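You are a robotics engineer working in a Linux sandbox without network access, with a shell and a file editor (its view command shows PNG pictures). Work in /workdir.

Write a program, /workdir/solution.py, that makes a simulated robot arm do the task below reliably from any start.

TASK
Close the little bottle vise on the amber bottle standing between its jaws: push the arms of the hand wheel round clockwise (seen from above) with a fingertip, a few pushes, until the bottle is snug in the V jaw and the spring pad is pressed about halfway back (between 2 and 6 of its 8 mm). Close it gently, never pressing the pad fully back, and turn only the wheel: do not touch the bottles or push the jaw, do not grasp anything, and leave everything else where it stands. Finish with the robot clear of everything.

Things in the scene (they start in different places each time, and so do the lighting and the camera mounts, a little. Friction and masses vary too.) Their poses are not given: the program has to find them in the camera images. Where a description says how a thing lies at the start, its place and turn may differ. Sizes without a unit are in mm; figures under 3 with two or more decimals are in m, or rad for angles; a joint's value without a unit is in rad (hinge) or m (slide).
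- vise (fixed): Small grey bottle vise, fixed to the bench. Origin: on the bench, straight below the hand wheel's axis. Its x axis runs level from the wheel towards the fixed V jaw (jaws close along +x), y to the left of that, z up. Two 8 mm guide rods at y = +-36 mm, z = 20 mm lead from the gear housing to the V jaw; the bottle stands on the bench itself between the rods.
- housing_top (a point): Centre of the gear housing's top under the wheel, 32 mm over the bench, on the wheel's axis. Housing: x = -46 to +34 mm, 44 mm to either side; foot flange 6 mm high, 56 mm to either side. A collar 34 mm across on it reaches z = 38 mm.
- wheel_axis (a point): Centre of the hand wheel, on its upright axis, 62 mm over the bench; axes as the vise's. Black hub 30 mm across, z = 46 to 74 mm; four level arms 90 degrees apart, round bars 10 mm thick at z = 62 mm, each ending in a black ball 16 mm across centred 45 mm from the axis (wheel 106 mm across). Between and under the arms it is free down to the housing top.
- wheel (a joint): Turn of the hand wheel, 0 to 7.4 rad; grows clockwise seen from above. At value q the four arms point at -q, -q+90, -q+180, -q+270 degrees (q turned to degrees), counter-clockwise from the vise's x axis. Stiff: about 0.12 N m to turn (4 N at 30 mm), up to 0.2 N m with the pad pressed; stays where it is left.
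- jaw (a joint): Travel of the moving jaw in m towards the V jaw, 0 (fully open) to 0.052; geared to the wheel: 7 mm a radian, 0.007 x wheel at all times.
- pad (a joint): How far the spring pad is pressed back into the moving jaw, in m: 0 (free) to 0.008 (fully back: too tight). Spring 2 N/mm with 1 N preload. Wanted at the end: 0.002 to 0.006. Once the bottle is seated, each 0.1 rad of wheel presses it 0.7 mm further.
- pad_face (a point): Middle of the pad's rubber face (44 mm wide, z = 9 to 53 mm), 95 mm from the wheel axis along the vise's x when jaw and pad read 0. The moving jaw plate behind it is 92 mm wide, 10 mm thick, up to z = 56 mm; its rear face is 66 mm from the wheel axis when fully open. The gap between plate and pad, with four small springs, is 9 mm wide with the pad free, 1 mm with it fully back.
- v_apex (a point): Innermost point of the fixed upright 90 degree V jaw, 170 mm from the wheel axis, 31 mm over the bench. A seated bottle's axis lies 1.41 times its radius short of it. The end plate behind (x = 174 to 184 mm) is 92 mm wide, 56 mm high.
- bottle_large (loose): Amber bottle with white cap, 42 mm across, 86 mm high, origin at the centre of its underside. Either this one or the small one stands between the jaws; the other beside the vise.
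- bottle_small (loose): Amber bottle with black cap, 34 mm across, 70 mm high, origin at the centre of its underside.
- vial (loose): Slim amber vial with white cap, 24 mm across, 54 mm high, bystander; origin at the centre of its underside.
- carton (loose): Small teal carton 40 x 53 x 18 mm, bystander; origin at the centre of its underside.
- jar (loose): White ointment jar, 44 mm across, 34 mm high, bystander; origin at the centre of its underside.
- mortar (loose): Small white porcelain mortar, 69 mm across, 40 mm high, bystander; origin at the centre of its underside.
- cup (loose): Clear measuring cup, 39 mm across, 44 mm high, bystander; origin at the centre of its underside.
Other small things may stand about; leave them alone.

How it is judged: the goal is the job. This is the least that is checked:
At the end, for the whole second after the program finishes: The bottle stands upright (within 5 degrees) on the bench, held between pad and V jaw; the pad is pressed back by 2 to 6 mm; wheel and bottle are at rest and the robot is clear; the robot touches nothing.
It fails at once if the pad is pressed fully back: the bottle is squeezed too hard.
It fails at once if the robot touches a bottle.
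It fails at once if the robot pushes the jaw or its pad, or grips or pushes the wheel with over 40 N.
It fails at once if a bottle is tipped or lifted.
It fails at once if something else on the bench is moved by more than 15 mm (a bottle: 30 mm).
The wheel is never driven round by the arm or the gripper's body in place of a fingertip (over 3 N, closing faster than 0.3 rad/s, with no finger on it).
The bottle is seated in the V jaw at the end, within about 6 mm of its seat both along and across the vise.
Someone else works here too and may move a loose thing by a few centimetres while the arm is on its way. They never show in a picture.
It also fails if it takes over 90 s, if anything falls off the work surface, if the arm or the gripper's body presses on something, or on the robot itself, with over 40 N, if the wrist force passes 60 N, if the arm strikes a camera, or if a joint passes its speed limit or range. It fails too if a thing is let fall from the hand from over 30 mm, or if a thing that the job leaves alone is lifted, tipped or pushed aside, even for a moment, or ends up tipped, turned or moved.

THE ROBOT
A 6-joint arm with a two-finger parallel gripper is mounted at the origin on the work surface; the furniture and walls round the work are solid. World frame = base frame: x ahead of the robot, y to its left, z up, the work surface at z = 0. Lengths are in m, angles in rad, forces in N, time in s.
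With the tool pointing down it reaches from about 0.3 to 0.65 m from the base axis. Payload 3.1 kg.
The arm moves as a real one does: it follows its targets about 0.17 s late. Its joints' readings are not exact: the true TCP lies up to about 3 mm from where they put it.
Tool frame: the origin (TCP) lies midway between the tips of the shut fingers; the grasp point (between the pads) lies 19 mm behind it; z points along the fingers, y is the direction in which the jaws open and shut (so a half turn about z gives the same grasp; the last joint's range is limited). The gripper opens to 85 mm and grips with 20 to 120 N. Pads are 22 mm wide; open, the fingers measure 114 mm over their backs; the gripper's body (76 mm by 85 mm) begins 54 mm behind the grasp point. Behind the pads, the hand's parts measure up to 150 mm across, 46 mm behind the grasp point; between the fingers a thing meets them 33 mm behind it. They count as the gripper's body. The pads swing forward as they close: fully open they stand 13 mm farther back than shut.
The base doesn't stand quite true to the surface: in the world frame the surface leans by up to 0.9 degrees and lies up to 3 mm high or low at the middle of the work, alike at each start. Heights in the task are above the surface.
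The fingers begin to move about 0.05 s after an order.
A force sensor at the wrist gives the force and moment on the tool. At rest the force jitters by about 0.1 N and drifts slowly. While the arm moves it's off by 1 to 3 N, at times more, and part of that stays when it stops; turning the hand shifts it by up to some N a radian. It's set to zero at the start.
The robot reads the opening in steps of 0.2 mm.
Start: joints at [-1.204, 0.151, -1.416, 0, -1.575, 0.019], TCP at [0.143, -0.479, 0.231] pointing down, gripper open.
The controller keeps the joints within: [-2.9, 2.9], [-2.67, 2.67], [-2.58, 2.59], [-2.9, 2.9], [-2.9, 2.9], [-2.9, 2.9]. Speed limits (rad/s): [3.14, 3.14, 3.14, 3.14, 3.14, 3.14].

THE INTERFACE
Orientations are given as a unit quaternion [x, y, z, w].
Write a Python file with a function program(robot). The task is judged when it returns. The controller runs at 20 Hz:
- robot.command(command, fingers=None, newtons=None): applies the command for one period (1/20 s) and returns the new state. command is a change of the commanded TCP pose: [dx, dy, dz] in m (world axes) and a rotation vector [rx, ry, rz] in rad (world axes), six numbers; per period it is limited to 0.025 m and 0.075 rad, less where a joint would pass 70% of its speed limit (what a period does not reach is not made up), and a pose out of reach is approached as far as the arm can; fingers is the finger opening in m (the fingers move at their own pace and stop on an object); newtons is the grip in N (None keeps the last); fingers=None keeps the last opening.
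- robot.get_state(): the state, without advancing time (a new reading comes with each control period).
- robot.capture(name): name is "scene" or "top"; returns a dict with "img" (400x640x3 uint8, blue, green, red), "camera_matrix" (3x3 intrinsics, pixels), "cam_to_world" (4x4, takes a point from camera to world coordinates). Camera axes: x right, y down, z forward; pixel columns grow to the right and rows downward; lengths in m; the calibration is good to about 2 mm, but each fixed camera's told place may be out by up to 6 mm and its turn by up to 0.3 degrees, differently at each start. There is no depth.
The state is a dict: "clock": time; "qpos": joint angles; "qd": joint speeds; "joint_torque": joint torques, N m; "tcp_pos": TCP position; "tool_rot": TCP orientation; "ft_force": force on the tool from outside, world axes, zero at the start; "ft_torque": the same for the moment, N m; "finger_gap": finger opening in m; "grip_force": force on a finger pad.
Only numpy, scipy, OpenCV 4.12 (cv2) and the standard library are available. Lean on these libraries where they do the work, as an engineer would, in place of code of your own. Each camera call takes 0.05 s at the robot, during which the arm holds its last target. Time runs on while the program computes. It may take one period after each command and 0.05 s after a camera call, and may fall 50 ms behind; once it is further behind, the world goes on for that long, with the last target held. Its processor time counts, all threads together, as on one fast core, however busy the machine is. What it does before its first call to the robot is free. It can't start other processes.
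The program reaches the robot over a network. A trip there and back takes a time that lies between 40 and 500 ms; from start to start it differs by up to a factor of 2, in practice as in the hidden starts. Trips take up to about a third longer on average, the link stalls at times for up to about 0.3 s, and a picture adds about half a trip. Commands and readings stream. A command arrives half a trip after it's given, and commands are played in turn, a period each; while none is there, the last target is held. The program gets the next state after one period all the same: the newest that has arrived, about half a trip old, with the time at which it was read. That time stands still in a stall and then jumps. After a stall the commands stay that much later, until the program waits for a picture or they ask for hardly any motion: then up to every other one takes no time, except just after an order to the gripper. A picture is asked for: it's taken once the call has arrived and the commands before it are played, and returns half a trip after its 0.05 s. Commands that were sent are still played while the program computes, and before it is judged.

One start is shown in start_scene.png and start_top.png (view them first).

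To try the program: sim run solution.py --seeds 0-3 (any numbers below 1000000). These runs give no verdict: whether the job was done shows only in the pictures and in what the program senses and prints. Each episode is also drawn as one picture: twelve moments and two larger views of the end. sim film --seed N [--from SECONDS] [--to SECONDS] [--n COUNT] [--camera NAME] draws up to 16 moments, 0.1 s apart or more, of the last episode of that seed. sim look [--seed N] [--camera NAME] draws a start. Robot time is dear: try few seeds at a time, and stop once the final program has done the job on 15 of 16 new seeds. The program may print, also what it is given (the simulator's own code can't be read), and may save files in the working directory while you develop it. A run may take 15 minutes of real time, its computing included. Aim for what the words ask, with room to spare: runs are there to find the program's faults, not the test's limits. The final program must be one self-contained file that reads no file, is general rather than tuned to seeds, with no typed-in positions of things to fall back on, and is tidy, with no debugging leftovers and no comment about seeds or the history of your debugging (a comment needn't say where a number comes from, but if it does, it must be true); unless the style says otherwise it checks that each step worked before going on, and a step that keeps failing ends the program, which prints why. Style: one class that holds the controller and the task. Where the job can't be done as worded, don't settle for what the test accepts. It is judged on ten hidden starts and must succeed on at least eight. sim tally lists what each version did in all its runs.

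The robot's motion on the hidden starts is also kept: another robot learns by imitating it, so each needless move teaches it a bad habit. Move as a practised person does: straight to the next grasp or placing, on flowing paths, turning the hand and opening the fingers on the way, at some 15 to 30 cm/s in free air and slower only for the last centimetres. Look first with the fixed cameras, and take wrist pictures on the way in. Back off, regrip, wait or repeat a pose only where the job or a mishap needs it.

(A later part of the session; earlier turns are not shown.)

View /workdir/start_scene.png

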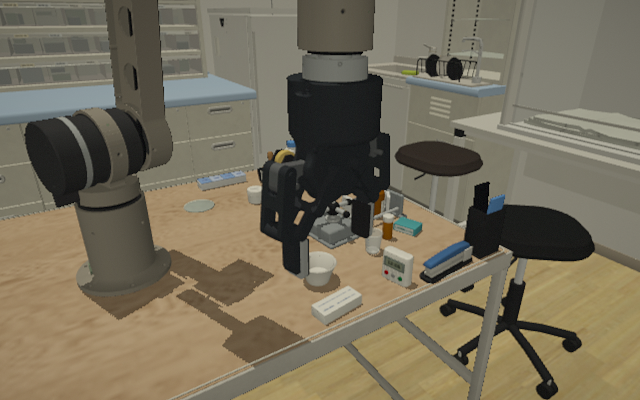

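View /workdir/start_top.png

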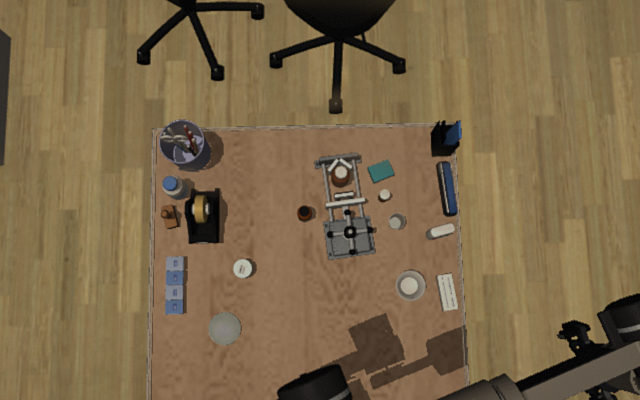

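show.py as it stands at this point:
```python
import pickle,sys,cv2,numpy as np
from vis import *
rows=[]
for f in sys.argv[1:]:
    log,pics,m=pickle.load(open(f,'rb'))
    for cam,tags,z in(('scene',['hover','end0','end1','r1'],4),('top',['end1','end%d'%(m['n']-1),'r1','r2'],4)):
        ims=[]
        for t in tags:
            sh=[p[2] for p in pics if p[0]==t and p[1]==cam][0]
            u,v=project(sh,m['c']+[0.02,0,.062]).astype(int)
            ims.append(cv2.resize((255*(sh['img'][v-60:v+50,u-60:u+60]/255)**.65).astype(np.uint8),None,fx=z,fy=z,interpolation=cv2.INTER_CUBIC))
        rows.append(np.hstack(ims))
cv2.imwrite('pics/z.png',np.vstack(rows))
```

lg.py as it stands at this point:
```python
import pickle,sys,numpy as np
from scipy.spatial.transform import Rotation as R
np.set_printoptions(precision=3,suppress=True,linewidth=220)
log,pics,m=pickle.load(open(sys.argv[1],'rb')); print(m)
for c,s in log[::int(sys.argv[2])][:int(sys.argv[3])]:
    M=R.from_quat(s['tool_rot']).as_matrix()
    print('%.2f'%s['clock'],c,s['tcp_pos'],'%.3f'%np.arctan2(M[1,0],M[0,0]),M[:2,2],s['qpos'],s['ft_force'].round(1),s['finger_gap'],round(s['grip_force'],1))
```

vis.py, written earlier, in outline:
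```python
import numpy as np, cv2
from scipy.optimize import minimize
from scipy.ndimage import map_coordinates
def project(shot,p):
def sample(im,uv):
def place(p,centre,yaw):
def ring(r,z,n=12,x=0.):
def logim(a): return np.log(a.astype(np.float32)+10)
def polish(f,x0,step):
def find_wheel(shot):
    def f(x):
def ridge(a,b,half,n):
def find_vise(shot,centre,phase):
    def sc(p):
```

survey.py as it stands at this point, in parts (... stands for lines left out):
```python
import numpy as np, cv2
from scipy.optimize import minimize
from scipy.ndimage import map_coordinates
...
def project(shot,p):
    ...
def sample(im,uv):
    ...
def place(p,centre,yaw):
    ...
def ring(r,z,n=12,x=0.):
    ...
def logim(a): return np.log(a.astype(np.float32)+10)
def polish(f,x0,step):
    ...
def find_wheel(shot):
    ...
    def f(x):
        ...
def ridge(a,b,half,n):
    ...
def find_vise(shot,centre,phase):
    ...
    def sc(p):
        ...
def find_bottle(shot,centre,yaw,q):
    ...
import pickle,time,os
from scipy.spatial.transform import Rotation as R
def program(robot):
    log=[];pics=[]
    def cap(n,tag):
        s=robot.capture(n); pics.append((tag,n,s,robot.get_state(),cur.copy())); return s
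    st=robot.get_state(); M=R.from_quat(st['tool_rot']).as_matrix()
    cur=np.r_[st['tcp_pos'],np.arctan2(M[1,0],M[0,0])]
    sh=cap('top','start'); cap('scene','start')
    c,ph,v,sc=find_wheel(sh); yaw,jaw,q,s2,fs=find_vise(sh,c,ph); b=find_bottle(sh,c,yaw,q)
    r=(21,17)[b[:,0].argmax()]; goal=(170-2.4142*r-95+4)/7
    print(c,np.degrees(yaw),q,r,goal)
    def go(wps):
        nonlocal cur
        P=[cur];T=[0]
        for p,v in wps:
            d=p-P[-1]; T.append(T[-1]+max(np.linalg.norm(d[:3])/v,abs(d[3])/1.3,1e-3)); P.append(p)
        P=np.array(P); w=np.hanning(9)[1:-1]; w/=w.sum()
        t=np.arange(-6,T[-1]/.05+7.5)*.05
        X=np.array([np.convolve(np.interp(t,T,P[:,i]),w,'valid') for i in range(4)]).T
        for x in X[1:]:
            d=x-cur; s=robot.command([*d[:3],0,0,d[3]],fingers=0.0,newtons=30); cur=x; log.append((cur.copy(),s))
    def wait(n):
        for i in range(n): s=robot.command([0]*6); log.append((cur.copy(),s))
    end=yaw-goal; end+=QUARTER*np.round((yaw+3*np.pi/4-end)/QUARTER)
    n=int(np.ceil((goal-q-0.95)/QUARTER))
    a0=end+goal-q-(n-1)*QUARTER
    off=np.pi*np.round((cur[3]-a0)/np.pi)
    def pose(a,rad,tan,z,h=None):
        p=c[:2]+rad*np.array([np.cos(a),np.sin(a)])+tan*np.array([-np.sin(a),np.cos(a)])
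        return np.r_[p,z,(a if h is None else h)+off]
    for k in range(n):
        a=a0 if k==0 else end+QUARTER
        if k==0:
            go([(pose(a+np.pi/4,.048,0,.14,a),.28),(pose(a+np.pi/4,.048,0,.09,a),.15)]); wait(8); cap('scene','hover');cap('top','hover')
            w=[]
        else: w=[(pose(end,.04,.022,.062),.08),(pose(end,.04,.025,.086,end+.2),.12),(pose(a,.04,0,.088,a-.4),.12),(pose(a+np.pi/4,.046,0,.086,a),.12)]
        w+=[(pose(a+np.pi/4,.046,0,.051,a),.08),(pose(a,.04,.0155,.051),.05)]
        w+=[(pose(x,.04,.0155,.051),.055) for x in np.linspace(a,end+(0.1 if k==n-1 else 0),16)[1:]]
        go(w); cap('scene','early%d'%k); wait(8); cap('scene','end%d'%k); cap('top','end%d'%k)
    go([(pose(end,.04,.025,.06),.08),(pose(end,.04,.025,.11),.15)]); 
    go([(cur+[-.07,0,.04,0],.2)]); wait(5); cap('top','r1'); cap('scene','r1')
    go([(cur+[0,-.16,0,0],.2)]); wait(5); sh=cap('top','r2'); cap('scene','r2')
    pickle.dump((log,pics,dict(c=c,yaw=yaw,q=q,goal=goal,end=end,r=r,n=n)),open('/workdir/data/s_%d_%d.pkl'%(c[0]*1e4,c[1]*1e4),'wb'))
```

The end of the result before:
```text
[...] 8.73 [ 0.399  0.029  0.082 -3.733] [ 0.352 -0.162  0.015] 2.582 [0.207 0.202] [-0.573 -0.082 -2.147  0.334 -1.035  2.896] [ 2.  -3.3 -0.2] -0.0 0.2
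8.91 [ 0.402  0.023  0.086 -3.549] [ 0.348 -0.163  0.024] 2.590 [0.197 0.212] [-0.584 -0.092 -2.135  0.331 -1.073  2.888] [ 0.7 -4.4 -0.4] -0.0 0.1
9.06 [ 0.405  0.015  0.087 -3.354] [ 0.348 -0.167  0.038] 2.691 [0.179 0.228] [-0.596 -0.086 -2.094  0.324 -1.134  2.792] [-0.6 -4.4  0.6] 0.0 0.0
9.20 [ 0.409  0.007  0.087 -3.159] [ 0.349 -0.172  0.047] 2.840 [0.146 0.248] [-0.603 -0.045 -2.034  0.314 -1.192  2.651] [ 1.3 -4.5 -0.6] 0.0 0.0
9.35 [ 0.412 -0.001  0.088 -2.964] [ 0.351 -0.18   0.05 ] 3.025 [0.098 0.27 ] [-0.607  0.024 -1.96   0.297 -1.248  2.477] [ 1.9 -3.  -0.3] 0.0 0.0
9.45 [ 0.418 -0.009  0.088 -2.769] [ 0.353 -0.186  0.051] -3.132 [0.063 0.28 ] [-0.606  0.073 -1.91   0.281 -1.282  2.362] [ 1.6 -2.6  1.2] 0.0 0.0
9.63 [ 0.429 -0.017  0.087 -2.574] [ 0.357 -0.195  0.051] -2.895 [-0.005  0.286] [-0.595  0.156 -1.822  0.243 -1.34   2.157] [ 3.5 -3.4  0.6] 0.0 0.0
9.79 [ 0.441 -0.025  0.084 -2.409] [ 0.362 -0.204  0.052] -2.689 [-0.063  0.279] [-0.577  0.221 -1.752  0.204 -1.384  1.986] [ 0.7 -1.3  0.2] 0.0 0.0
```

```bash
cd /workdir; rm data/s_*; python3 - <<'E'
s=open('survey.py').read()
s=s.replace("(goal-q-0.95)","(goal-q-0.53)").replace("off=np.pi*np.round((cur[3]-a0)/np.pi)","off=np.pi*np.round((np.arctan2(c[1],c[0])-(a0+end)/2)/np.pi)")
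a=s.index("            go([(pose(a+np.pi/4"); b=s.index("        go(w)")
s=s[:a]+'''            go([(pose(a,.039,.04,.14),.28),(pose(a,.039,.04,.09),.15)]); wait(8); cap('scene','hover');cap('top','hover')
            w=[]
        else: w=[(pose(end,.039,.03,.062),.08),(pose(end,.039,.032,.088,end+.2),.12),(pose(a,.039,.04,.088),.12)]
        w+=[(pose(a,.039,.04,.051),.08),(pose(a,.039,.0225,.051),.05)]
        w+=[(pose(x,.039,.0225,.051),.055) for x in np.linspace(a,end+(0.1 if k==n-1 else 0),16)[1:]]
'''+s[b:]
s=s.replace("go([(pose(end,.04,.025,.06),.08),(pose(end,.04,.025,.11),.15)])","go([(pose(end,.039,.035,.06),.08),(pose(end,.039,.035,.11),.15)])")
open('survey.py','w').write(s)
E
sim run survey.py --seeds 0-1; python3 show.py data/s_4444_190.pkl data/s_4433_-193.pkl; python3 lg.py data/s_4444_190.pkl 2 130 | cut -c1-75,125-
```

View /workdir/pics/z.png

```text
seed 0: ran (19.61 s, 0.07 s of it while the program computed)
  peaks (forces smoothed over 0.04 s; joint_speed as a share of its limit): {'wrist_N': 4.94, 'joint_speed': 0.47}
  printed:
    [0.44442032 0.01909834 0.        ] 6.5196260388459635 0.9678196963038037 21 4.043114285714286
seed 1: ran (24.74 s)
  peaks (forces smoothed over 0.04 s; joint_speed as a share of its limit): {'wrist_N': 8.55, 'joint_speed': 0.47}
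  printed:
    [ 0.4433244  -0.01932222  0.        ] 16.245341587739844 0.36823548971850906 17 5.422657142857141
seed 0 drawn, picture: /workdir/pics/film_6_0.png
seed 1 drawn, picture: /workdir/pics/film_6_1.png
2 run
{'c': array([0.444, 0.019, 0.   ]), 'yaw': np.float64(0.11378894037661778),43114285714286, 'end': np.float64(2.353859961841918), 'r': 21, 'n': 2}
0.69 [ 0.144 -0.478  0.229 -1.278] [ 0.144 -0.479  0.229] -1.280 [0.001 0.0-0.1 -0.   0. ] 0.08536 0.0
0.78 [ 0.148 -0.472  0.228 -1.25 ] [ 0.144 -0.478  0.229] -1.279 [0.001 0.0-0. -0. -0.] 0.08536 0.0
0.91 [ 0.16  -0.455  0.224 -1.174] [ 0.144 -0.478  0.229] -1.280 [0.001 0.0 0. -0. -0.] 0.08536 0.0
1.01 [ 0.175 -0.433  0.22  -1.072] [ 0.144 -0.478  0.229] -1.279 [0.001 0.0 0.4 -0.5 -0.1] 0.07430199999999999 0.0
1.08 [ 0.19  -0.41   0.215 -0.969] [ 0.144 -0.477  0.229] -1.271 [0.    0.0-1.1  0.1  0.5] 0.063826 0.0
1.20 [ 0.206 -0.387  0.21  -0.865] [ 0.152 -0.466  0.227] -1.221 [0.    0.0 0.5  0.5 -0.4] 0.04656 0.0
1.31 [ 0.221 -0.364  0.206 -0.762] [ 0.165 -0.447  0.224] -1.135 [0.    0.0-3.3  0.4 -1. ] 0.029488 0.0
1.38 [ 0.237 -0.341  0.201 -0.658] [ 0.176 -0.431  0.221] -1.064 [0.    0.00.4 2.1 0.5] 0.01746 0.0
1.50 [ 0.252 -0.318  0.197 -0.555] [ 0.194 -0.405  0.216] -0.945 [0.    0.0-0.   1.6 -0.1] 0.000582 0.0
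1.62 [ 0.267 -0.295  0.192 -0.451] [ 0.212 -0.379  0.211] -0.827 [0.    0.00.4 3.2 0.9] 0.0 0.0
1.68 [ 0.283 -0.272  0.187 -0.348] [ 0.221 -0.365  0.208] -0.765 [0.    0.0-1.6 -0.5 -0.5] 0.0 0.0
1.81 [ 0.298 -0.249  0.183 -0.244] [ 0.239 -0.338  0.202] -0.643 [-0.     0 [-2.2  0.8 -1.4] 0.0 0.0
1.90 [ 0.314 -0.226  0.178 -0.141] [ 0.253 -0.317  0.198] -0.549 [-0.     0 [-0.8 -0.8  0. ] 0.0 0.0
1.98 [ 0.329 -0.204  0.174 -0.037] [ 0.266 -0.298  0.194] -0.463 [-0.     0 [-2.  -1.1  0.3] 0.0 0.0
2.09 [ 0.344 -0.181  0.169  0.066] [ 0.282 -0.274  0.189] -0.351 [-0.     0 [-1.8 -0.2 -0. ] 0.0 0.0
2.20 [ 0.36  -0.158  0.164  0.17 ] [ 0.299 -0.249  0.185] -0.240 [-0.     0 [-4.  -1.6  0.4] 0.0 0.0
2.30 [ 0.375 -0.135  0.16   0.274] [ 0.314 -0.227  0.18 ] -0.140 [-0.     0 [-2.2  0.8  1.5] 0.0 0.0
2.37 [ 0.391 -0.112  0.155  0.377] [ 0.324 -0.212  0.177] -0.072 [-0.     0 [-3.3 -0.8 -0.9] 0.0 0.0
2.48 [ 0.406 -0.089  0.151  0.481] [ 0.342 -0.186  0.173] 0.047 [0.002 0.  3.4 -1.6 -0.3] 0.0 0.0
2.60 [ 0.421 -0.066  0.146  0.583] [ 0.359 -0.159  0.167] 0.168 [0.    0.003.4 -3.1 -0.5] 0.0 0.0
2.70 [ 0.434 -0.047  0.139  0.669] [ 0.374 -0.136  0.162] 0.271 [-0.001  0.[-2.8 -0.2 -1.5] 0.0 0.0
2.79 [ 0.44  -0.038  0.129  0.71 ] [ 0.388 -0.115  0.157] 0.366 [-0.001  0.[-1.8 -1.4 -1.9] 0.0 0.0
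2.91 [ 0.441 -0.037  0.114  0.717] [ 0.406 -0.089  0.152] 0.486 [-0.001  0.[-1.7 -2.9 -0.6] 0.0 0.0
2.99 [ 0.441 -0.037  0.1    0.717] [ 0.418 -0.07   0.148] 0.568 [-0.001  0.[-2.5 -4.8  0.8] 0.0 0.0
3.10 [ 0.441 -0.037  0.092  0.717] [ 0.43  -0.051  0.14 ] 0.652 [-0.     0.[-0.8 -0.1  1.1] 0.0 0.0
3.22 [ 0.441 -0.037  0.09   0.717] [ 0.438 -0.041  0.128] 0.697 [0.002 0.002.5 -3.4  1.4] 0.0 0.0
3.29 [ 0.441 -0.037  0.09   0.717] [ 0.44  -0.039  0.118] 0.708 [0.002 0.001.9 -2.4 -0.3] 0.0 0.0
3.40 [ 0.441 -0.037  0.09   0.717] [ 0.44  -0.037  0.105] 0.714 [0.001 0.003.1 -3.1  0.2] 0.0 0.0
3.48 [ 0.441 -0.037  0.09   0.717] [ 0.44  -0.038  0.098] 0.715 [0. 0.] [ 0.6 -0.7] 0.0 0.0
3.62 [ 0.441 -0.037  0.09   0.717] [ 0.441 -0.038  0.094] 0.714 [ 0. -0.] [-2.5 -0.7] 0.0 0.0
4.42 [ 0.441 -0.037  0.09   0.717] [ 0.441 -0.037  0.092] 0.716 [ 0. -0.] [-2.4  0. ] 0.0 0.0
4.50 [ 0.441 -0.037  0.088  0.717] [ 0.441 -0.037  0.092] 0.716 [ 0. -0.] [-2.5  0. ] 0.0 0.0
4.60 [ 0.441 -0.037  0.082  0.717] [ 0.441 -0.037  0.092] 0.716 [ 0. -0.] [-2.4 -0. ] 0.0 0.0
4.71 [ 0.441 -0.037  0.074  0.717] [ 0.441 -0.037  0.092] 0.716 [ 0. -0.] [-2.7  0.3] 0.0 0.0
4.81 [ 0.441 -0.037  0.066  0.717] [ 0.441 -0.037  0.091] 0.716 [ 0. -0.] [-3.   0.2] 0.0 0.0
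4.90 [ 0.441 -0.037  0.058  0.717] [ 0.441 -0.037  0.087] 0.716 [ 0. -0.] [-3.   0.6] 0.0 0.0
4.97 [ 0.44  -0.035  0.053  0.717] [ 0.441 -0.037  0.083] 0.716 [ 0. -0.] [-3.1  0. ] 0.0 0.0
5.12 [ 0.438 -0.032  0.051  0.717] [ 0.441 -0.037  0.073] 0.716 [-0. -0.] [-2.4 -0.3] 0.0 0.0
5.21 [ 0.434 -0.029  0.051  0.716] [ 0.44  -0.037  0.066] 0.717 [-0. -0.] [-3.6 -0.5] 0.0 0.0
5.31 [ 0.431 -0.025  0.051  0.699] [ 0.44  -0.036  0.06 ] 0.716 [-0.001 -0.[-1.9 -3.4 -1. ] 0.0 0.0
5.41 [ 0.427 -0.022  0.051  0.631] [ 0.438 -0.035  0.055] 0.716 [-0.001 -0.[-2.8 -1.9 -0.8] 0.0 0.0
5.51 [ 0.422 -0.02   0.051  0.518] [ 0.435 -0.032  0.053] 0.716 [-0.004 -0.[-2.7 -3.3  0.2] 0.0 0.0
5.60 [ 0.417 -0.017  0.051  0.396] [ 0.432 -0.029  0.053] 0.707 [-0.003 -0.[-2.5 -2.4  0.4] 0.0 0.0
5.70 [ 0.413 -0.013  0.051  0.274] [ 0.429 -0.025  0.053] 0.671 [-0.002 -0.[-2.3 -2.9  0.7] 0.0 0.0
5.82 [ 0.409 -0.009  0.051  0.152] [ 0.424 -0.022  0.053] 0.580 [-0.002 -0.[-2.2 -3.6  0.2] -0.0 0.4
5.90 [ 0.406 -0.004  0.051  0.029] [ 0.421 -0.02   0.053] 0.500 [-0.    -0.[-0.8 -6.8 -0.1] -0.0 1.1
6.01 [ 0.404  0.     0.051 -0.093] [ 0.416 -0.018  0.053] 0.383 [-0.001 -0.[-0.7 -4.2 -0.2] -0.0 1.2
6.10 [ 0.402  0.006  0.051 -0.215] [ 0.413 -0.015  0.053] 0.275 [-0.001 -0.[-1.3 -4.4  0.2] -0.0 1.2
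6.21 [ 0.4    0.011  0.051 -0.337] [ 0.409 -0.01   0.053] 0.145 [-0.    -0.[-3.3 -5.8  0.5] -0.0 1.2
6.32 [ 0.4    0.016  0.051 -0.459] [ 0.405 -0.006  0.053] 0.013 [-0.002 -0.[-3.6 -5.8  0.7] -0.0 1.2
6.41 [ 0.4    0.022  0.051 -0.582] [ 0.402 -0.001  0.053] -0.099 [-0.003 -0 [-2.4 -4.2 -1. ] -0.0 1.2
6.50 [ 0.4    0.027  0.051 -0.695] [0.4   0.003 0.053] -0.211 [-0.003 -0.004.9 -4.6 -1.1] -0.0 1.2
6.61 [ 0.401  0.03   0.051 -0.767] [0.399 0.009 0.053] -0.343 [-0.004 -0.004.2 -4.1 -0.2] -0.0 1.2
6.71 [ 0.401  0.031  0.051 -0.787] [0.398 0.015 0.053] -0.466 [-0.004 -0.001.4 -2.5  1.1] -0.0 1.3
7.14 [ 0.401  0.031  0.051 -0.788] [0.398 0.028 0.053] -0.779 [-0.003 -0.001.8 -3.6 -0.4] -0.0 1.3
7.28 [ 0.401  0.031  0.051 -0.788] [0.399 0.029 0.053] -0.786 [-0.003 -0.001.3 -3.3 -2. ] -0.0 1.2
7.38 [ 0.401  0.031  0.051 -0.788] [0.399 0.03  0.053] -0.788 [-0.002 -0.001.3 -3.3 -1.6] -0.0 1.2
7.47 [ 0.401  0.031  0.051 -0.788] [0.4   0.03  0.053] -0.788 [-0.001 -0.001.5 -3.2 -1.8] -0.0 1.2
8.25 [ 0.401  0.031  0.051 -0.788] [0.4   0.031 0.053] -0.789 [-0.     0.001.4 -3.3 -1.6] -0.0 1.2
8.38 [ 0.4    0.03   0.053 -0.788] [0.4   0.031 0.053] -0.789 [-0.     0.001.4 -3.3 -1.9] -0.0 1.2
8.47 [ 0.398  0.028  0.058 -0.781] [0.4   0.031 0.053] -0.789 [-0.     0.001.5 -3.2 -1.7] -0.0 1.1
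8.57 [ 0.396  0.026  0.067 -0.742] [0.4   0.031 0.053] -0.789 [-0.     0.001.8 -2.9 -1.7] -0.0 1.1
8.68 [ 0.395  0.024  0.077 -0.663] [0.4   0.031 0.054] -0.787 [-0.     0.001.3 -2.2 -1.8] -0.0 0.6
8.75 [ 0.396  0.022  0.085 -0.558] [0.4   0.03  0.056] -0.784 [0.001 0.001]1  0.4 -0.1] -0.0 0.0
8.88 [ 0.4    0.017  0.088 -0.436] [0.398 0.028 0.063] -0.760 [0.003 0.001]5 -0.1 -1.3] 0.0 0.0
8.95 [ 0.405  0.012  0.088 -0.307] [0.396 0.027 0.07 ] -0.724 [0.    0.001]3 -1.3 -1.1] 0.0 0.0
9.07 [ 0.409  0.006  0.088 -0.177] [0.395 0.024 0.081] -0.625 [-0.001  0.001.9 -0.8  0.9] 0.0 0.0
9.18 [ 0.414  0.     0.088 -0.047] [0.397 0.022 0.087] -0.519 [0.    0.001]  -0.4 -0.5] 0.0 0.0
9.26 [ 0.419 -0.006  0.088  0.083] [0.401 0.018 0.09 ] -0.417 [0.003 0.001]4 -0.3  0.4] 0.0 0.0
9.37 [ 0.424 -0.011  0.088  0.213] [0.405 0.012 0.091] -0.281 [0.003 0.001]3 -0.3  0.2] 0.0 0.0
9.45 [ 0.429 -0.017  0.088  0.343] [0.409 0.007 0.091] -0.174 [0.003 0.001]  -0.4  1.3] 0.0 0.0
9.57 [ 0.434 -0.023  0.088  0.473] [ 0.414 -0.     0.091] -0.025 [0.002 0.0-1.4 -1.5  0.1] 0.0 0.0
9.68 [ 0.438 -0.029  0.088  0.603] [ 0.419 -0.006  0.091] 0.111 [0.002 0.001.2 -2.1  1.4] 0.0 0.0
9.77 [ 0.442 -0.034  0.087  0.715] [ 0.423 -0.011  0.091] 0.216 [0.002 0.002.6 -0.5  0. ] 0.0 0.0
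9.88 [ 0.445 -0.036  0.082  0.773] [ 0.428 -0.017  0.092] 0.348 [0.002 0.003.4 -1.2  0.3] 0.0 0.0
9.96 [ 0.445 -0.037  0.075  0.783] [ 0.432 -0.021  0.092] 0.453 [0.002 0.004.1 -1.4 -1.3] 0.0 0.0
10.08 [ 0.445 -0.037  0.067  0.783] [ 0.438 -0.028  0.091] 0.606 [0.002 0.0-2.1 -1.6  0.1] 0.0 0.0
10.17 [ 0.445 -0.037  0.059  0.783] [ 0.441 -0.032  0.09 ] 0.688 [0.003 0.0-3.2 -1.  -0.1] 0.0 0.0
10.28 [ 0.444 -0.036  0.053  0.783] [ 0.444 -0.035  0.085] 0.751 [0.005 0.0-3.8 -3.3 -0.1] 0.0 0.0
10.37 [ 0.441 -0.033  0.051  0.783] [ 0.446 -0.036  0.08 ] 0.773 [0.007 0.0-1.8 -3.6 -0.3] 0.0 0.0
10.45 [ 0.438 -0.03   0.051  0.783] [ 0.446 -0.036  0.073] 0.780 [0.005 0.0-2.7 -1.9 -0.4] 0.0 0.0
10.58 [ 0.434 -0.026  0.051  0.771] [ 0.445 -0.036  0.063] 0.783 [0.002 0. -2.4 -3.   0.5] 0.0 0.0
10.66 [ 0.43  -0.024  0.051  0.71 ] [ 0.443 -0.036  0.058] 0.782 [0.001 0. -1.6 -3.8  0.3] 0.0 0.0
10.77 [ 0.425 -0.021  0.051  0.601] [ 0.44  -0.034  0.054] 0.782 [-0.002  0 [-3.2 -3.4  0.1] 0.0 0.0
10.88 [ 0.42  -0.019  0.051  0.478] [ 0.437 -0.031  0.053] 0.778 [-0.002  0 [-2.6 -3.3 -0.1] 0.0 0.0
10.97 [ 0.416 -0.015  0.051  0.356] [ 0.433 -0.027  0.053] 0.753 [-0.001  0 [-2.1 -3.1  0.2] 0.0 0.0
11.07 [ 0.412 -0.012  0.051  0.234] [ 0.429 -0.025  0.053] 0.695 [-0.001  0 [-1.4 -2.6 -0.8] 0.0 0.0
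11.17 [ 0.408 -0.007  0.051  0.112] [ 0.425 -0.023  0.053] 0.600 [-0.    -0 [-1.6 -4.3 -1.6] -0.0 1.2
11.28 [ 0.405 -0.003  0.051 -0.01 ] [ 0.42  -0.02   0.053] 0.478 [-0.    -0 [-1.9 -4.9 -0.2] -0.0 1.1
11.38 [ 0.403  0.002  0.051 -0.133] [ 0.416 -0.018  0.053] 0.359 [-0.    -0 [-1.6 -6.3 -0.8] -0.0 1.2
11.46 [ 0.401  0.007  0.051 -0.255] [ 0.412 -0.015  0.053] 0.258 [-0.    -0 [-1.4 -6.  -1.7] -0.0 1.2
11.57 [ 0.4    0.013  0.051 -0.377] [ 0.408 -0.01   0.053] 0.126 [-0.    -0 [-3.  -4.7 -0.3] -0.0 1.2
11.68 [ 0.4    0.018  0.051 -0.499] [ 0.404 -0.005  0.053] -0.006 [-0.002 -] [-2.2 -5.5  0.7] -0.0 1.3
11.78 [ 0.4    0.023  0.051 -0.61 ] [ 0.402 -0.     0.053] -0.129 [-0.003 -] [-3.5 -5.6  0.6] -0.0 1.2
11.85 [ 0.4    0.026  0.051 -0.674] [0.4   0.003 0.053] -0.220 [-0.003 -0.0-3.9 -5.1  0.9] -0.0 1.2
11.97 [ 0.4    0.026  0.051 -0.688] [0.399 0.01  0.053] -0.373 [-0.003 -0.0-2.8 -4.6 -0.3] -0.0 1.2
12.46 [ 0.4    0.026  0.051 -0.688] [0.398 0.024 0.053] -0.684 [-0.003 -0.0-1.1 -4.1 -0.7] -0.0 1.8
12.56 [ 0.4    0.026  0.051 -0.688] [0.398 0.024 0.053] -0.687 [-0.002 -0.0-0.5 -4.1 -1. ] -0.0 1.8
12.67 [ 0.4    0.026  0.051 -0.688] [0.399 0.025 0.053] -0.688 [-0.002 -0.0-0.9 -4.7 -2.1] -0.0 1.6
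12.76 [ 0.4    0.026  0.051 -0.688] [0.399 0.025 0.053] -0.688 [-0.001 -0.0-0.8 -4.5 -2.2] -0.0 1.6
13.57 [ 0.4    0.026  0.051 -0.689] [0.399 0.026 0.053] -0.688 [0. 0.] [ 0.9 -2. ] -0.0 1.4
13.67 [ 0.399  0.026  0.053 -0.706] [0.399 0.026 0.053] -0.688 [0. 0.] [ 0.8 -1.9] -0.0 1.4
13.75 [ 0.395  0.024  0.058 -0.746] [0.399 0.026 0.053] -0.688 [0. 0.] [ 0.8 -1.7] -0.0 1.5
13.86 [ 0.393  0.022  0.067 -0.779] [0.399 0.026 0.053] -0.688 [-0.  0.] [ 3.9 -1.8] -0.0 1.5
13.96 [ 0.392  0.022  0.081 -0.788] [0.399 0.026 0.054] -0.693 [0. 0.] [ 0.9 -1.8] -0.0 1.3
14.07 [ 0.392  0.022  0.096 -0.788] [0.398 0.027 0.057] -0.723 [0.002 0.004.9  1.3  0.5] -0.0 0.0
14.16 [ 0.392  0.022  0.106 -0.788] [0.396 0.025 0.063] -0.751 [0.003 0.004.2  1.3  0. ] 0.0 0.0
14.27 [ 0.392  0.022  0.11  -0.788] [0.392 0.024 0.073] -0.775 [-0.002  0.0-1.2 -1.2 -0.8] 0.0 0.0
14.36 [ 0.392  0.022  0.11  -0.788] [0.391 0.023 0.084] -0.783 [-0.002  0.0-1.2 -0.5 -0.2] 0.0 0.0
14.44 [ 0.39   0.022  0.111 -0.788] [0.391 0.023 0.095] -0.786 [-0.001  0.0-1.1  0.6 -1.5] 0.0 0.0
14.54 [ 0.382  0.022  0.116 -0.788] [0.391 0.022 0.105] -0.788 [-0.     0.0-0.9 -0.2  0.4] 0.0 0.0
14.67 [ 0.366  0.022  0.125 -0.788] [0.391 0.022 0.11 ] -0.788 [-0.     0.0-1.1 -0.1  0.1] 0.0 0.0
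14.75 [ 0.349  0.022  0.135 -0.788] [0.391 0.022 0.112] -0.788 [0.    0.001.1 -0.1 -0.5] 0.0 0.0
14.86 [ 0.333  0.022  0.144 -0.788] [0.389 0.021 0.115] -0.790 [0.004 0.001.  -0.6 -1.1] 0.0 0.0
14.97 [ 0.324  0.022  0.149 -0.788] [0.377 0.021 0.122] -0.791 [0.003 0.001.3  0.7 -0.4] 0.0 0.0
15.06 [ 0.322  0.022  0.15  -0.788] [0.366 0.021 0.129] -0.791 [0.004 0.001.3  0.3  1. ] 0.0 0.0
15.17 [ 0.322  0.022  0.15  -0.788] [0.349 0.021 0.139] -0.790 [0.004 0.001.1  1.6  0.2] 0.0 0.0
15.27 [ 0.322  0.022  0.15  -0.788] [0.334 0.021 0.147] -0.790 [0.002 0.001.4  0.1 -0.1] 0.0 0.0
15.36 [ 0.322  0.022  0.15  -0.788] [0.327 0.022 0.151] -0.788 [0.002 0.001.9 -0.9 -0.2] 0.0 0.0
16.22 [ 0.322  0.02   0.15  -0.788] [0.321 0.021 0.152] -0.789 [-0. -0.] [ 0.1 -0. ] 0.0 0.0
16.30 [ 0.322  0.01   0.15  -0.788] [0.321 0.021 0.152] -0.788 [-0. -0.] [ 0.  -0.1] 0.0 0.0
16.39 [ 0.322 -0.008  0.15  -0.788] [0.321 0.021 0.152] -0.788 [-0. -0.] [ 0.1  0.1] 0.0 0.0
16.52 [ 0.322 -0.028  0.15  -0.788] [0.321 0.021 0.152] -0.784 [ 0. -0.] [ 1.9  0.4] 0.0 0.0
16.62 [ 0.322 -0.048  0.15  -0.788] [0.322 0.015 0.152] -0.786 [0.002 0.   .2 -0.2 -0.6] 0.0 0.0
16.70 [ 0.322 -0.068  0.15  -0.788] [0.322 0.009 0.152] -0.785 [0.002 0.   .8  1.7 -0.2] 0.0 0.0
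16.77 [ 0.322 -0.088  0.15  -0.788] [ 0.322 -0.     0.152] -0.785 [0.003 0.[-1.1  1.2  0.4] 0.0 0.0
16.92 [ 0.322 -0.108  0.15  -0.788] [ 0.321 -0.025  0.152] -0.784 [ 0.001 -] [-1.   0.2 -1.2] 0.0 0.0
17.02 [ 0.322 -0.126  0.15  -0.788] [ 0.321 -0.044  0.152] -0.784 [ 0. -0.]4 -0.1  0.8] 0.0 0.0
17.12 [ 0.322 -0.136  0.15  -0.788] [ 0.321 -0.064  0.152] -0.785 [ 0. -0.]9  1.2  1.9] 0.0 0.0
17.20 [ 0.322 -0.138  0.15  -0.788] [ 0.321 -0.081  0.152] -0.785 [ 0. -0.]4 -0.8 -0.6] 0.0 0.0
```

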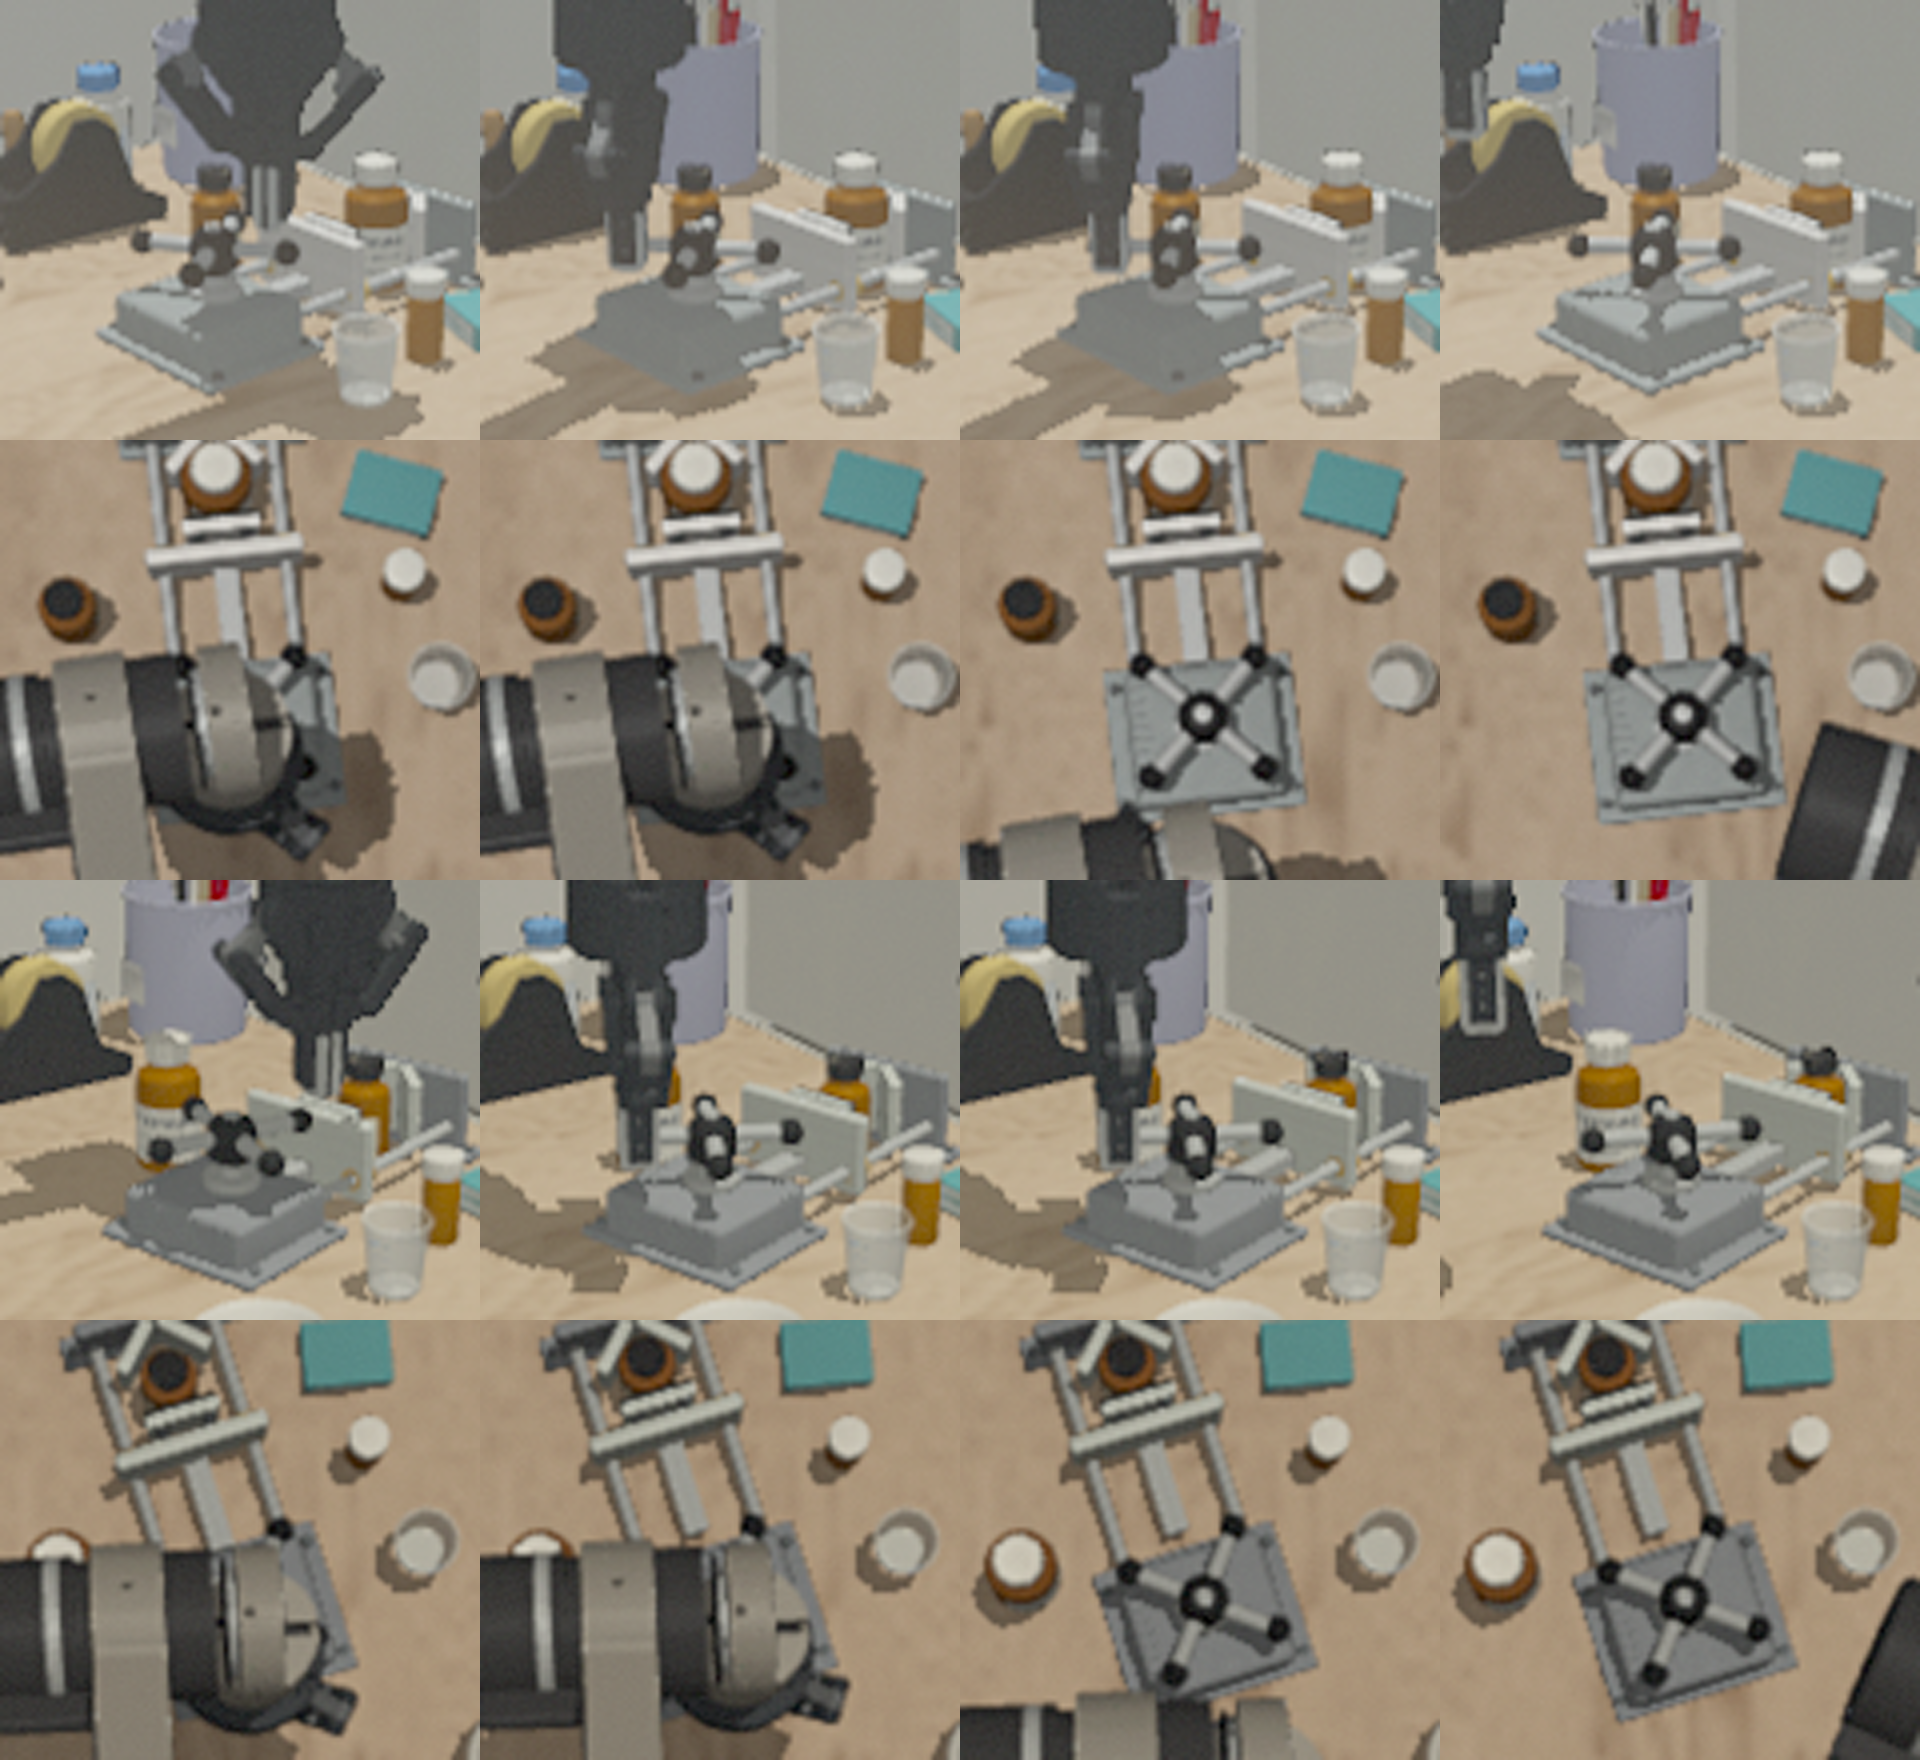

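```bash
cd /workdir; cat > an.py <<'E'
import pickle,glob,cv2,numpy as np
from vis import *
from scipy.spatial.transform import Rotation as R
np.set_printoptions(precision=3,suppress=True,linewidth=250)
rows=[]
for f in ['data/s_4444_190.pkl','data/s_4433_-193.pkl']:
    log,pics,m=pickle.load(open(f,'rb')); P={(p[0],p[1]):p for p in pics}
    sh=P['r2','top'][2]; c,ph,v,s=find_wheel(sh); yaw,jaw,q,s2,_=find_vise(sh,c,ph)
    print(c-m['c'],yaw-m['yaw'],'q',q,'jaw',jaw/.007,'aimed',m['goal']-.1,find_bottle(sh,c,yaw,q))
    sc=P['r2','scene'][2]; g=logim(cv2.cvtColor(sc['img'],cv2.COLOR_BGR2GRAY))
    sc=P['r1','scene'][2]; g=logim(cv2.cvtColor(sc['img'],cv2.COLOR_BGR2GRAY))
    balls=place(ring(BALL_AT,WHEEL_Z,4),c,ph); uv=project(sc,balls)
    dog=cv2.GaussianBlur(g,(0,0),3)-cv2.GaussianBlur(g,(0,0),1.5)
    D=np.array([(a,b) for a in np.arange(-6,6,.1) for b in np.arange(-6,6,.1)])
    d=D[sample(dog,uv[None]+D[:,None]).sum(1).argmax()]; print('scene offset px',d)
    ims=[]
    for t in('hover','end0','r1'):
        _,_,sh,st,cur=P[t,'scene']; Z=12
        u,v=project(sh,c+[0,0,.07]).astype(int); o=np.array([u-32,v-32])
        im=cv2.resize((255*(sh['img'][o[1]:o[1]+56,o[0]:o[0]+54]/255)**.65).astype(np.uint8),None,fx=Z,fy=Z,interpolation=cv2.INTER_CUBIC)
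        px=lambda p:((project(sh,p)+d-o+.5)*Z).astype(int)
        for b in px(balls): cv2.circle(im,tuple(map(int,b)),38,(0,255,0),1)
        M=R.from_quat(st['tool_rot']).as_matrix()
        for z in(0,-.0375):
            cv2.polylines(im,[px(np.array([[a*.011,b*.0145,z] for a,b in((1,1),(1,-1),(-1,-1),(-1,1))])@M.T+st['tcp_pos']).astype(np.int32)],True,(0,0,255),1)
        ims.append(im)
    rows.append(np.hstack(ims))
cv2.imwrite('pics/z.png',np.vstack(rows))
# profiles along the vise relative to the jaw
d=P['start','top'][2]
xs=np.arange(58,102,2); print('   ',xs)
shots=[dict(d,img=cv2.imread('looks/top_%d.png'%s)) for s in range(24)]+[pickle.load(open(f,'rb'))[1][-2][2] for f in glob.glob('data/s_*')]
for sh in shots:
    c,ph,v,s=find_wheel(sh); yaw,jaw,q,s2,_=find_vise(sh,c,ph)
    X,Y=np.meshgrid(xs*MM+.007*q,np.linspace(-.018,.018,19))
    print(sample(sh['img'][...,0].astype(float),project(sh,place(np.dstack([X,Y,X*0+.055]),c,yaw))).mean(0).astype(int),'%.2f'%q)
E
python3 an.py
```

View /workdir/pics/z.png

```text
[ 0. -0.  0.] -0.000617124438285821 q 3.9543347552583206 jaw 3.8393137540136064 aimed 3.943114285714286 [[  1.819   0.794   0.684   0.341 140.68    0.   ]
 [  0.178  -0.621   0.661   0.138 138.68   -2.   ]]
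scene offset px [-0.2 -1.2]
[-0. -0.  0.] 0.002163562774658234 q 5.384986475908614 jaw 5.223662921360561 aimed 5.322657142857142 [[ -0.062  -0.32    0.565  -0.306 150.695  -6.   ]
 [  2.106   0.984   0.731   0.391 146.695   0.   ]]
scene offset px [4.3 0.9]
    [ 58  60  62  64  66  68  70  72  74  76  78  80  82  84  86  88  90  92  94  96  98 100]
[ 70  54  49  63 109 157 169 158 128  68  38  38  62 117 166 164 122  52  51  70  61  50] 0.97
[ 51  38  32  36  65 107 128 125 110  73  34  27  32  64 109 128 111  64  38  59  73  69] 0.37
[ 65  48  40  71 120 150 147 128  84  38  28  36  74 124 147 125  68  43  68  82  82  79] 0.71
[ 80  58  42  55 104 153 162 141 104  56  34  34  61 119 166 155 108  50  57  80  83  73] 0.10
[ 67  46  38  59 111 156 164 158 127  62  28  28  53 108 156 158 118  52  40  48  38  24] 0.73
[ 50  30  32  76 132 163 161 138  75  28  21  41  94 149 160 126  59  55  82  84  65  40] 0.06
[ 45  38  37  64 105 130 130 119  85  40  30  36  67 109 129 109  57  40  53  55  47  39] 1.18
[ 54  42  29  29  59 108 140 143 130  87  32  18  24  56 105 141 133  89  36  52  72  72] 0.35
[ 77  47  41  85 147 174 174 157 101  38  24  36  88 151 174 147  77  39  44  40  32  23] 1.04
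[ 45  35  37  74 129 158 159 141  86  36  25  37  83 141 159 130  62  41  59  66  63  60] 0.85
[ 77  63  65 104 157 177 163 133  80  48  49  69 121 171 172 131  58  50  67  71  67  59] 0.62
[ 54  45  37  43  81 121 133 129 107  61  32  29  41  84 126 131 100  47  42  66  72  71] 0.18
[ 76  50  43  88 142 164 162 144  91  38  28  44  94 148 161 128  58  51  78  86  81  65] 0.41
[ 85  76  64  54  81 138 177 178 160 114  56  38  44  76 138 181 171 115  52  56  75  79] 0.09
[ 86  71  63  86 135 171 168 147 104  47  37  48  80 129 161 146  94  31  32  56  75  77] 0.76
[ 65  51  38  42  83 135 154 154 138  88  40  30  38  77 132 154 132  75  40  48  52  48] 0.67
[ 47  34  33  70 127 159 159 140  87  34  21  34  80 139 162 136  70  40  54  56  47  38] 0.75
[ 41  35  32  38  65 108 132 131 113  67  26  23  33  77 126 137 124  81  34  44  49  45] 0.26
[ 72  55  50  85 138 158 145 112  65  37  34  48  96 144 148 110  51  46  70  74  61  44] 1.15
[ 63  43  37  71 129 164 162 139  87  36  26  36  78 136 158 129  69  43  65  77  78  76] 0.36
[ 71  77  81  94 120 137 133 118  81  37  30  43  75 115 133 121  78  29  30  43  47  49] 0.48
[ 39  31  31  59 108 137 137 119  74  35  26  34  78 134 148 121  66  36  46  49  43  35] 0.75
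[ 81  53  46  89 145 170 167 145  85  36  28  45  97 154 167 134  63  56  84  93  91  89] 0.55
[ 61  56  60  88 124 136 130 107  59  29  33  55  96 134 137 104  47  31  49  58  59  52] 0.79
[ 77  69  53  56  89 143 175 172 151 103  49  41  78 138 178 163 106  36  16  16  14  11] 3.95
[ 51  38  33  39  71 114 135 132 115  74  35  39  80 125 133 107  50  20  19  17  14  14] 5.38
```

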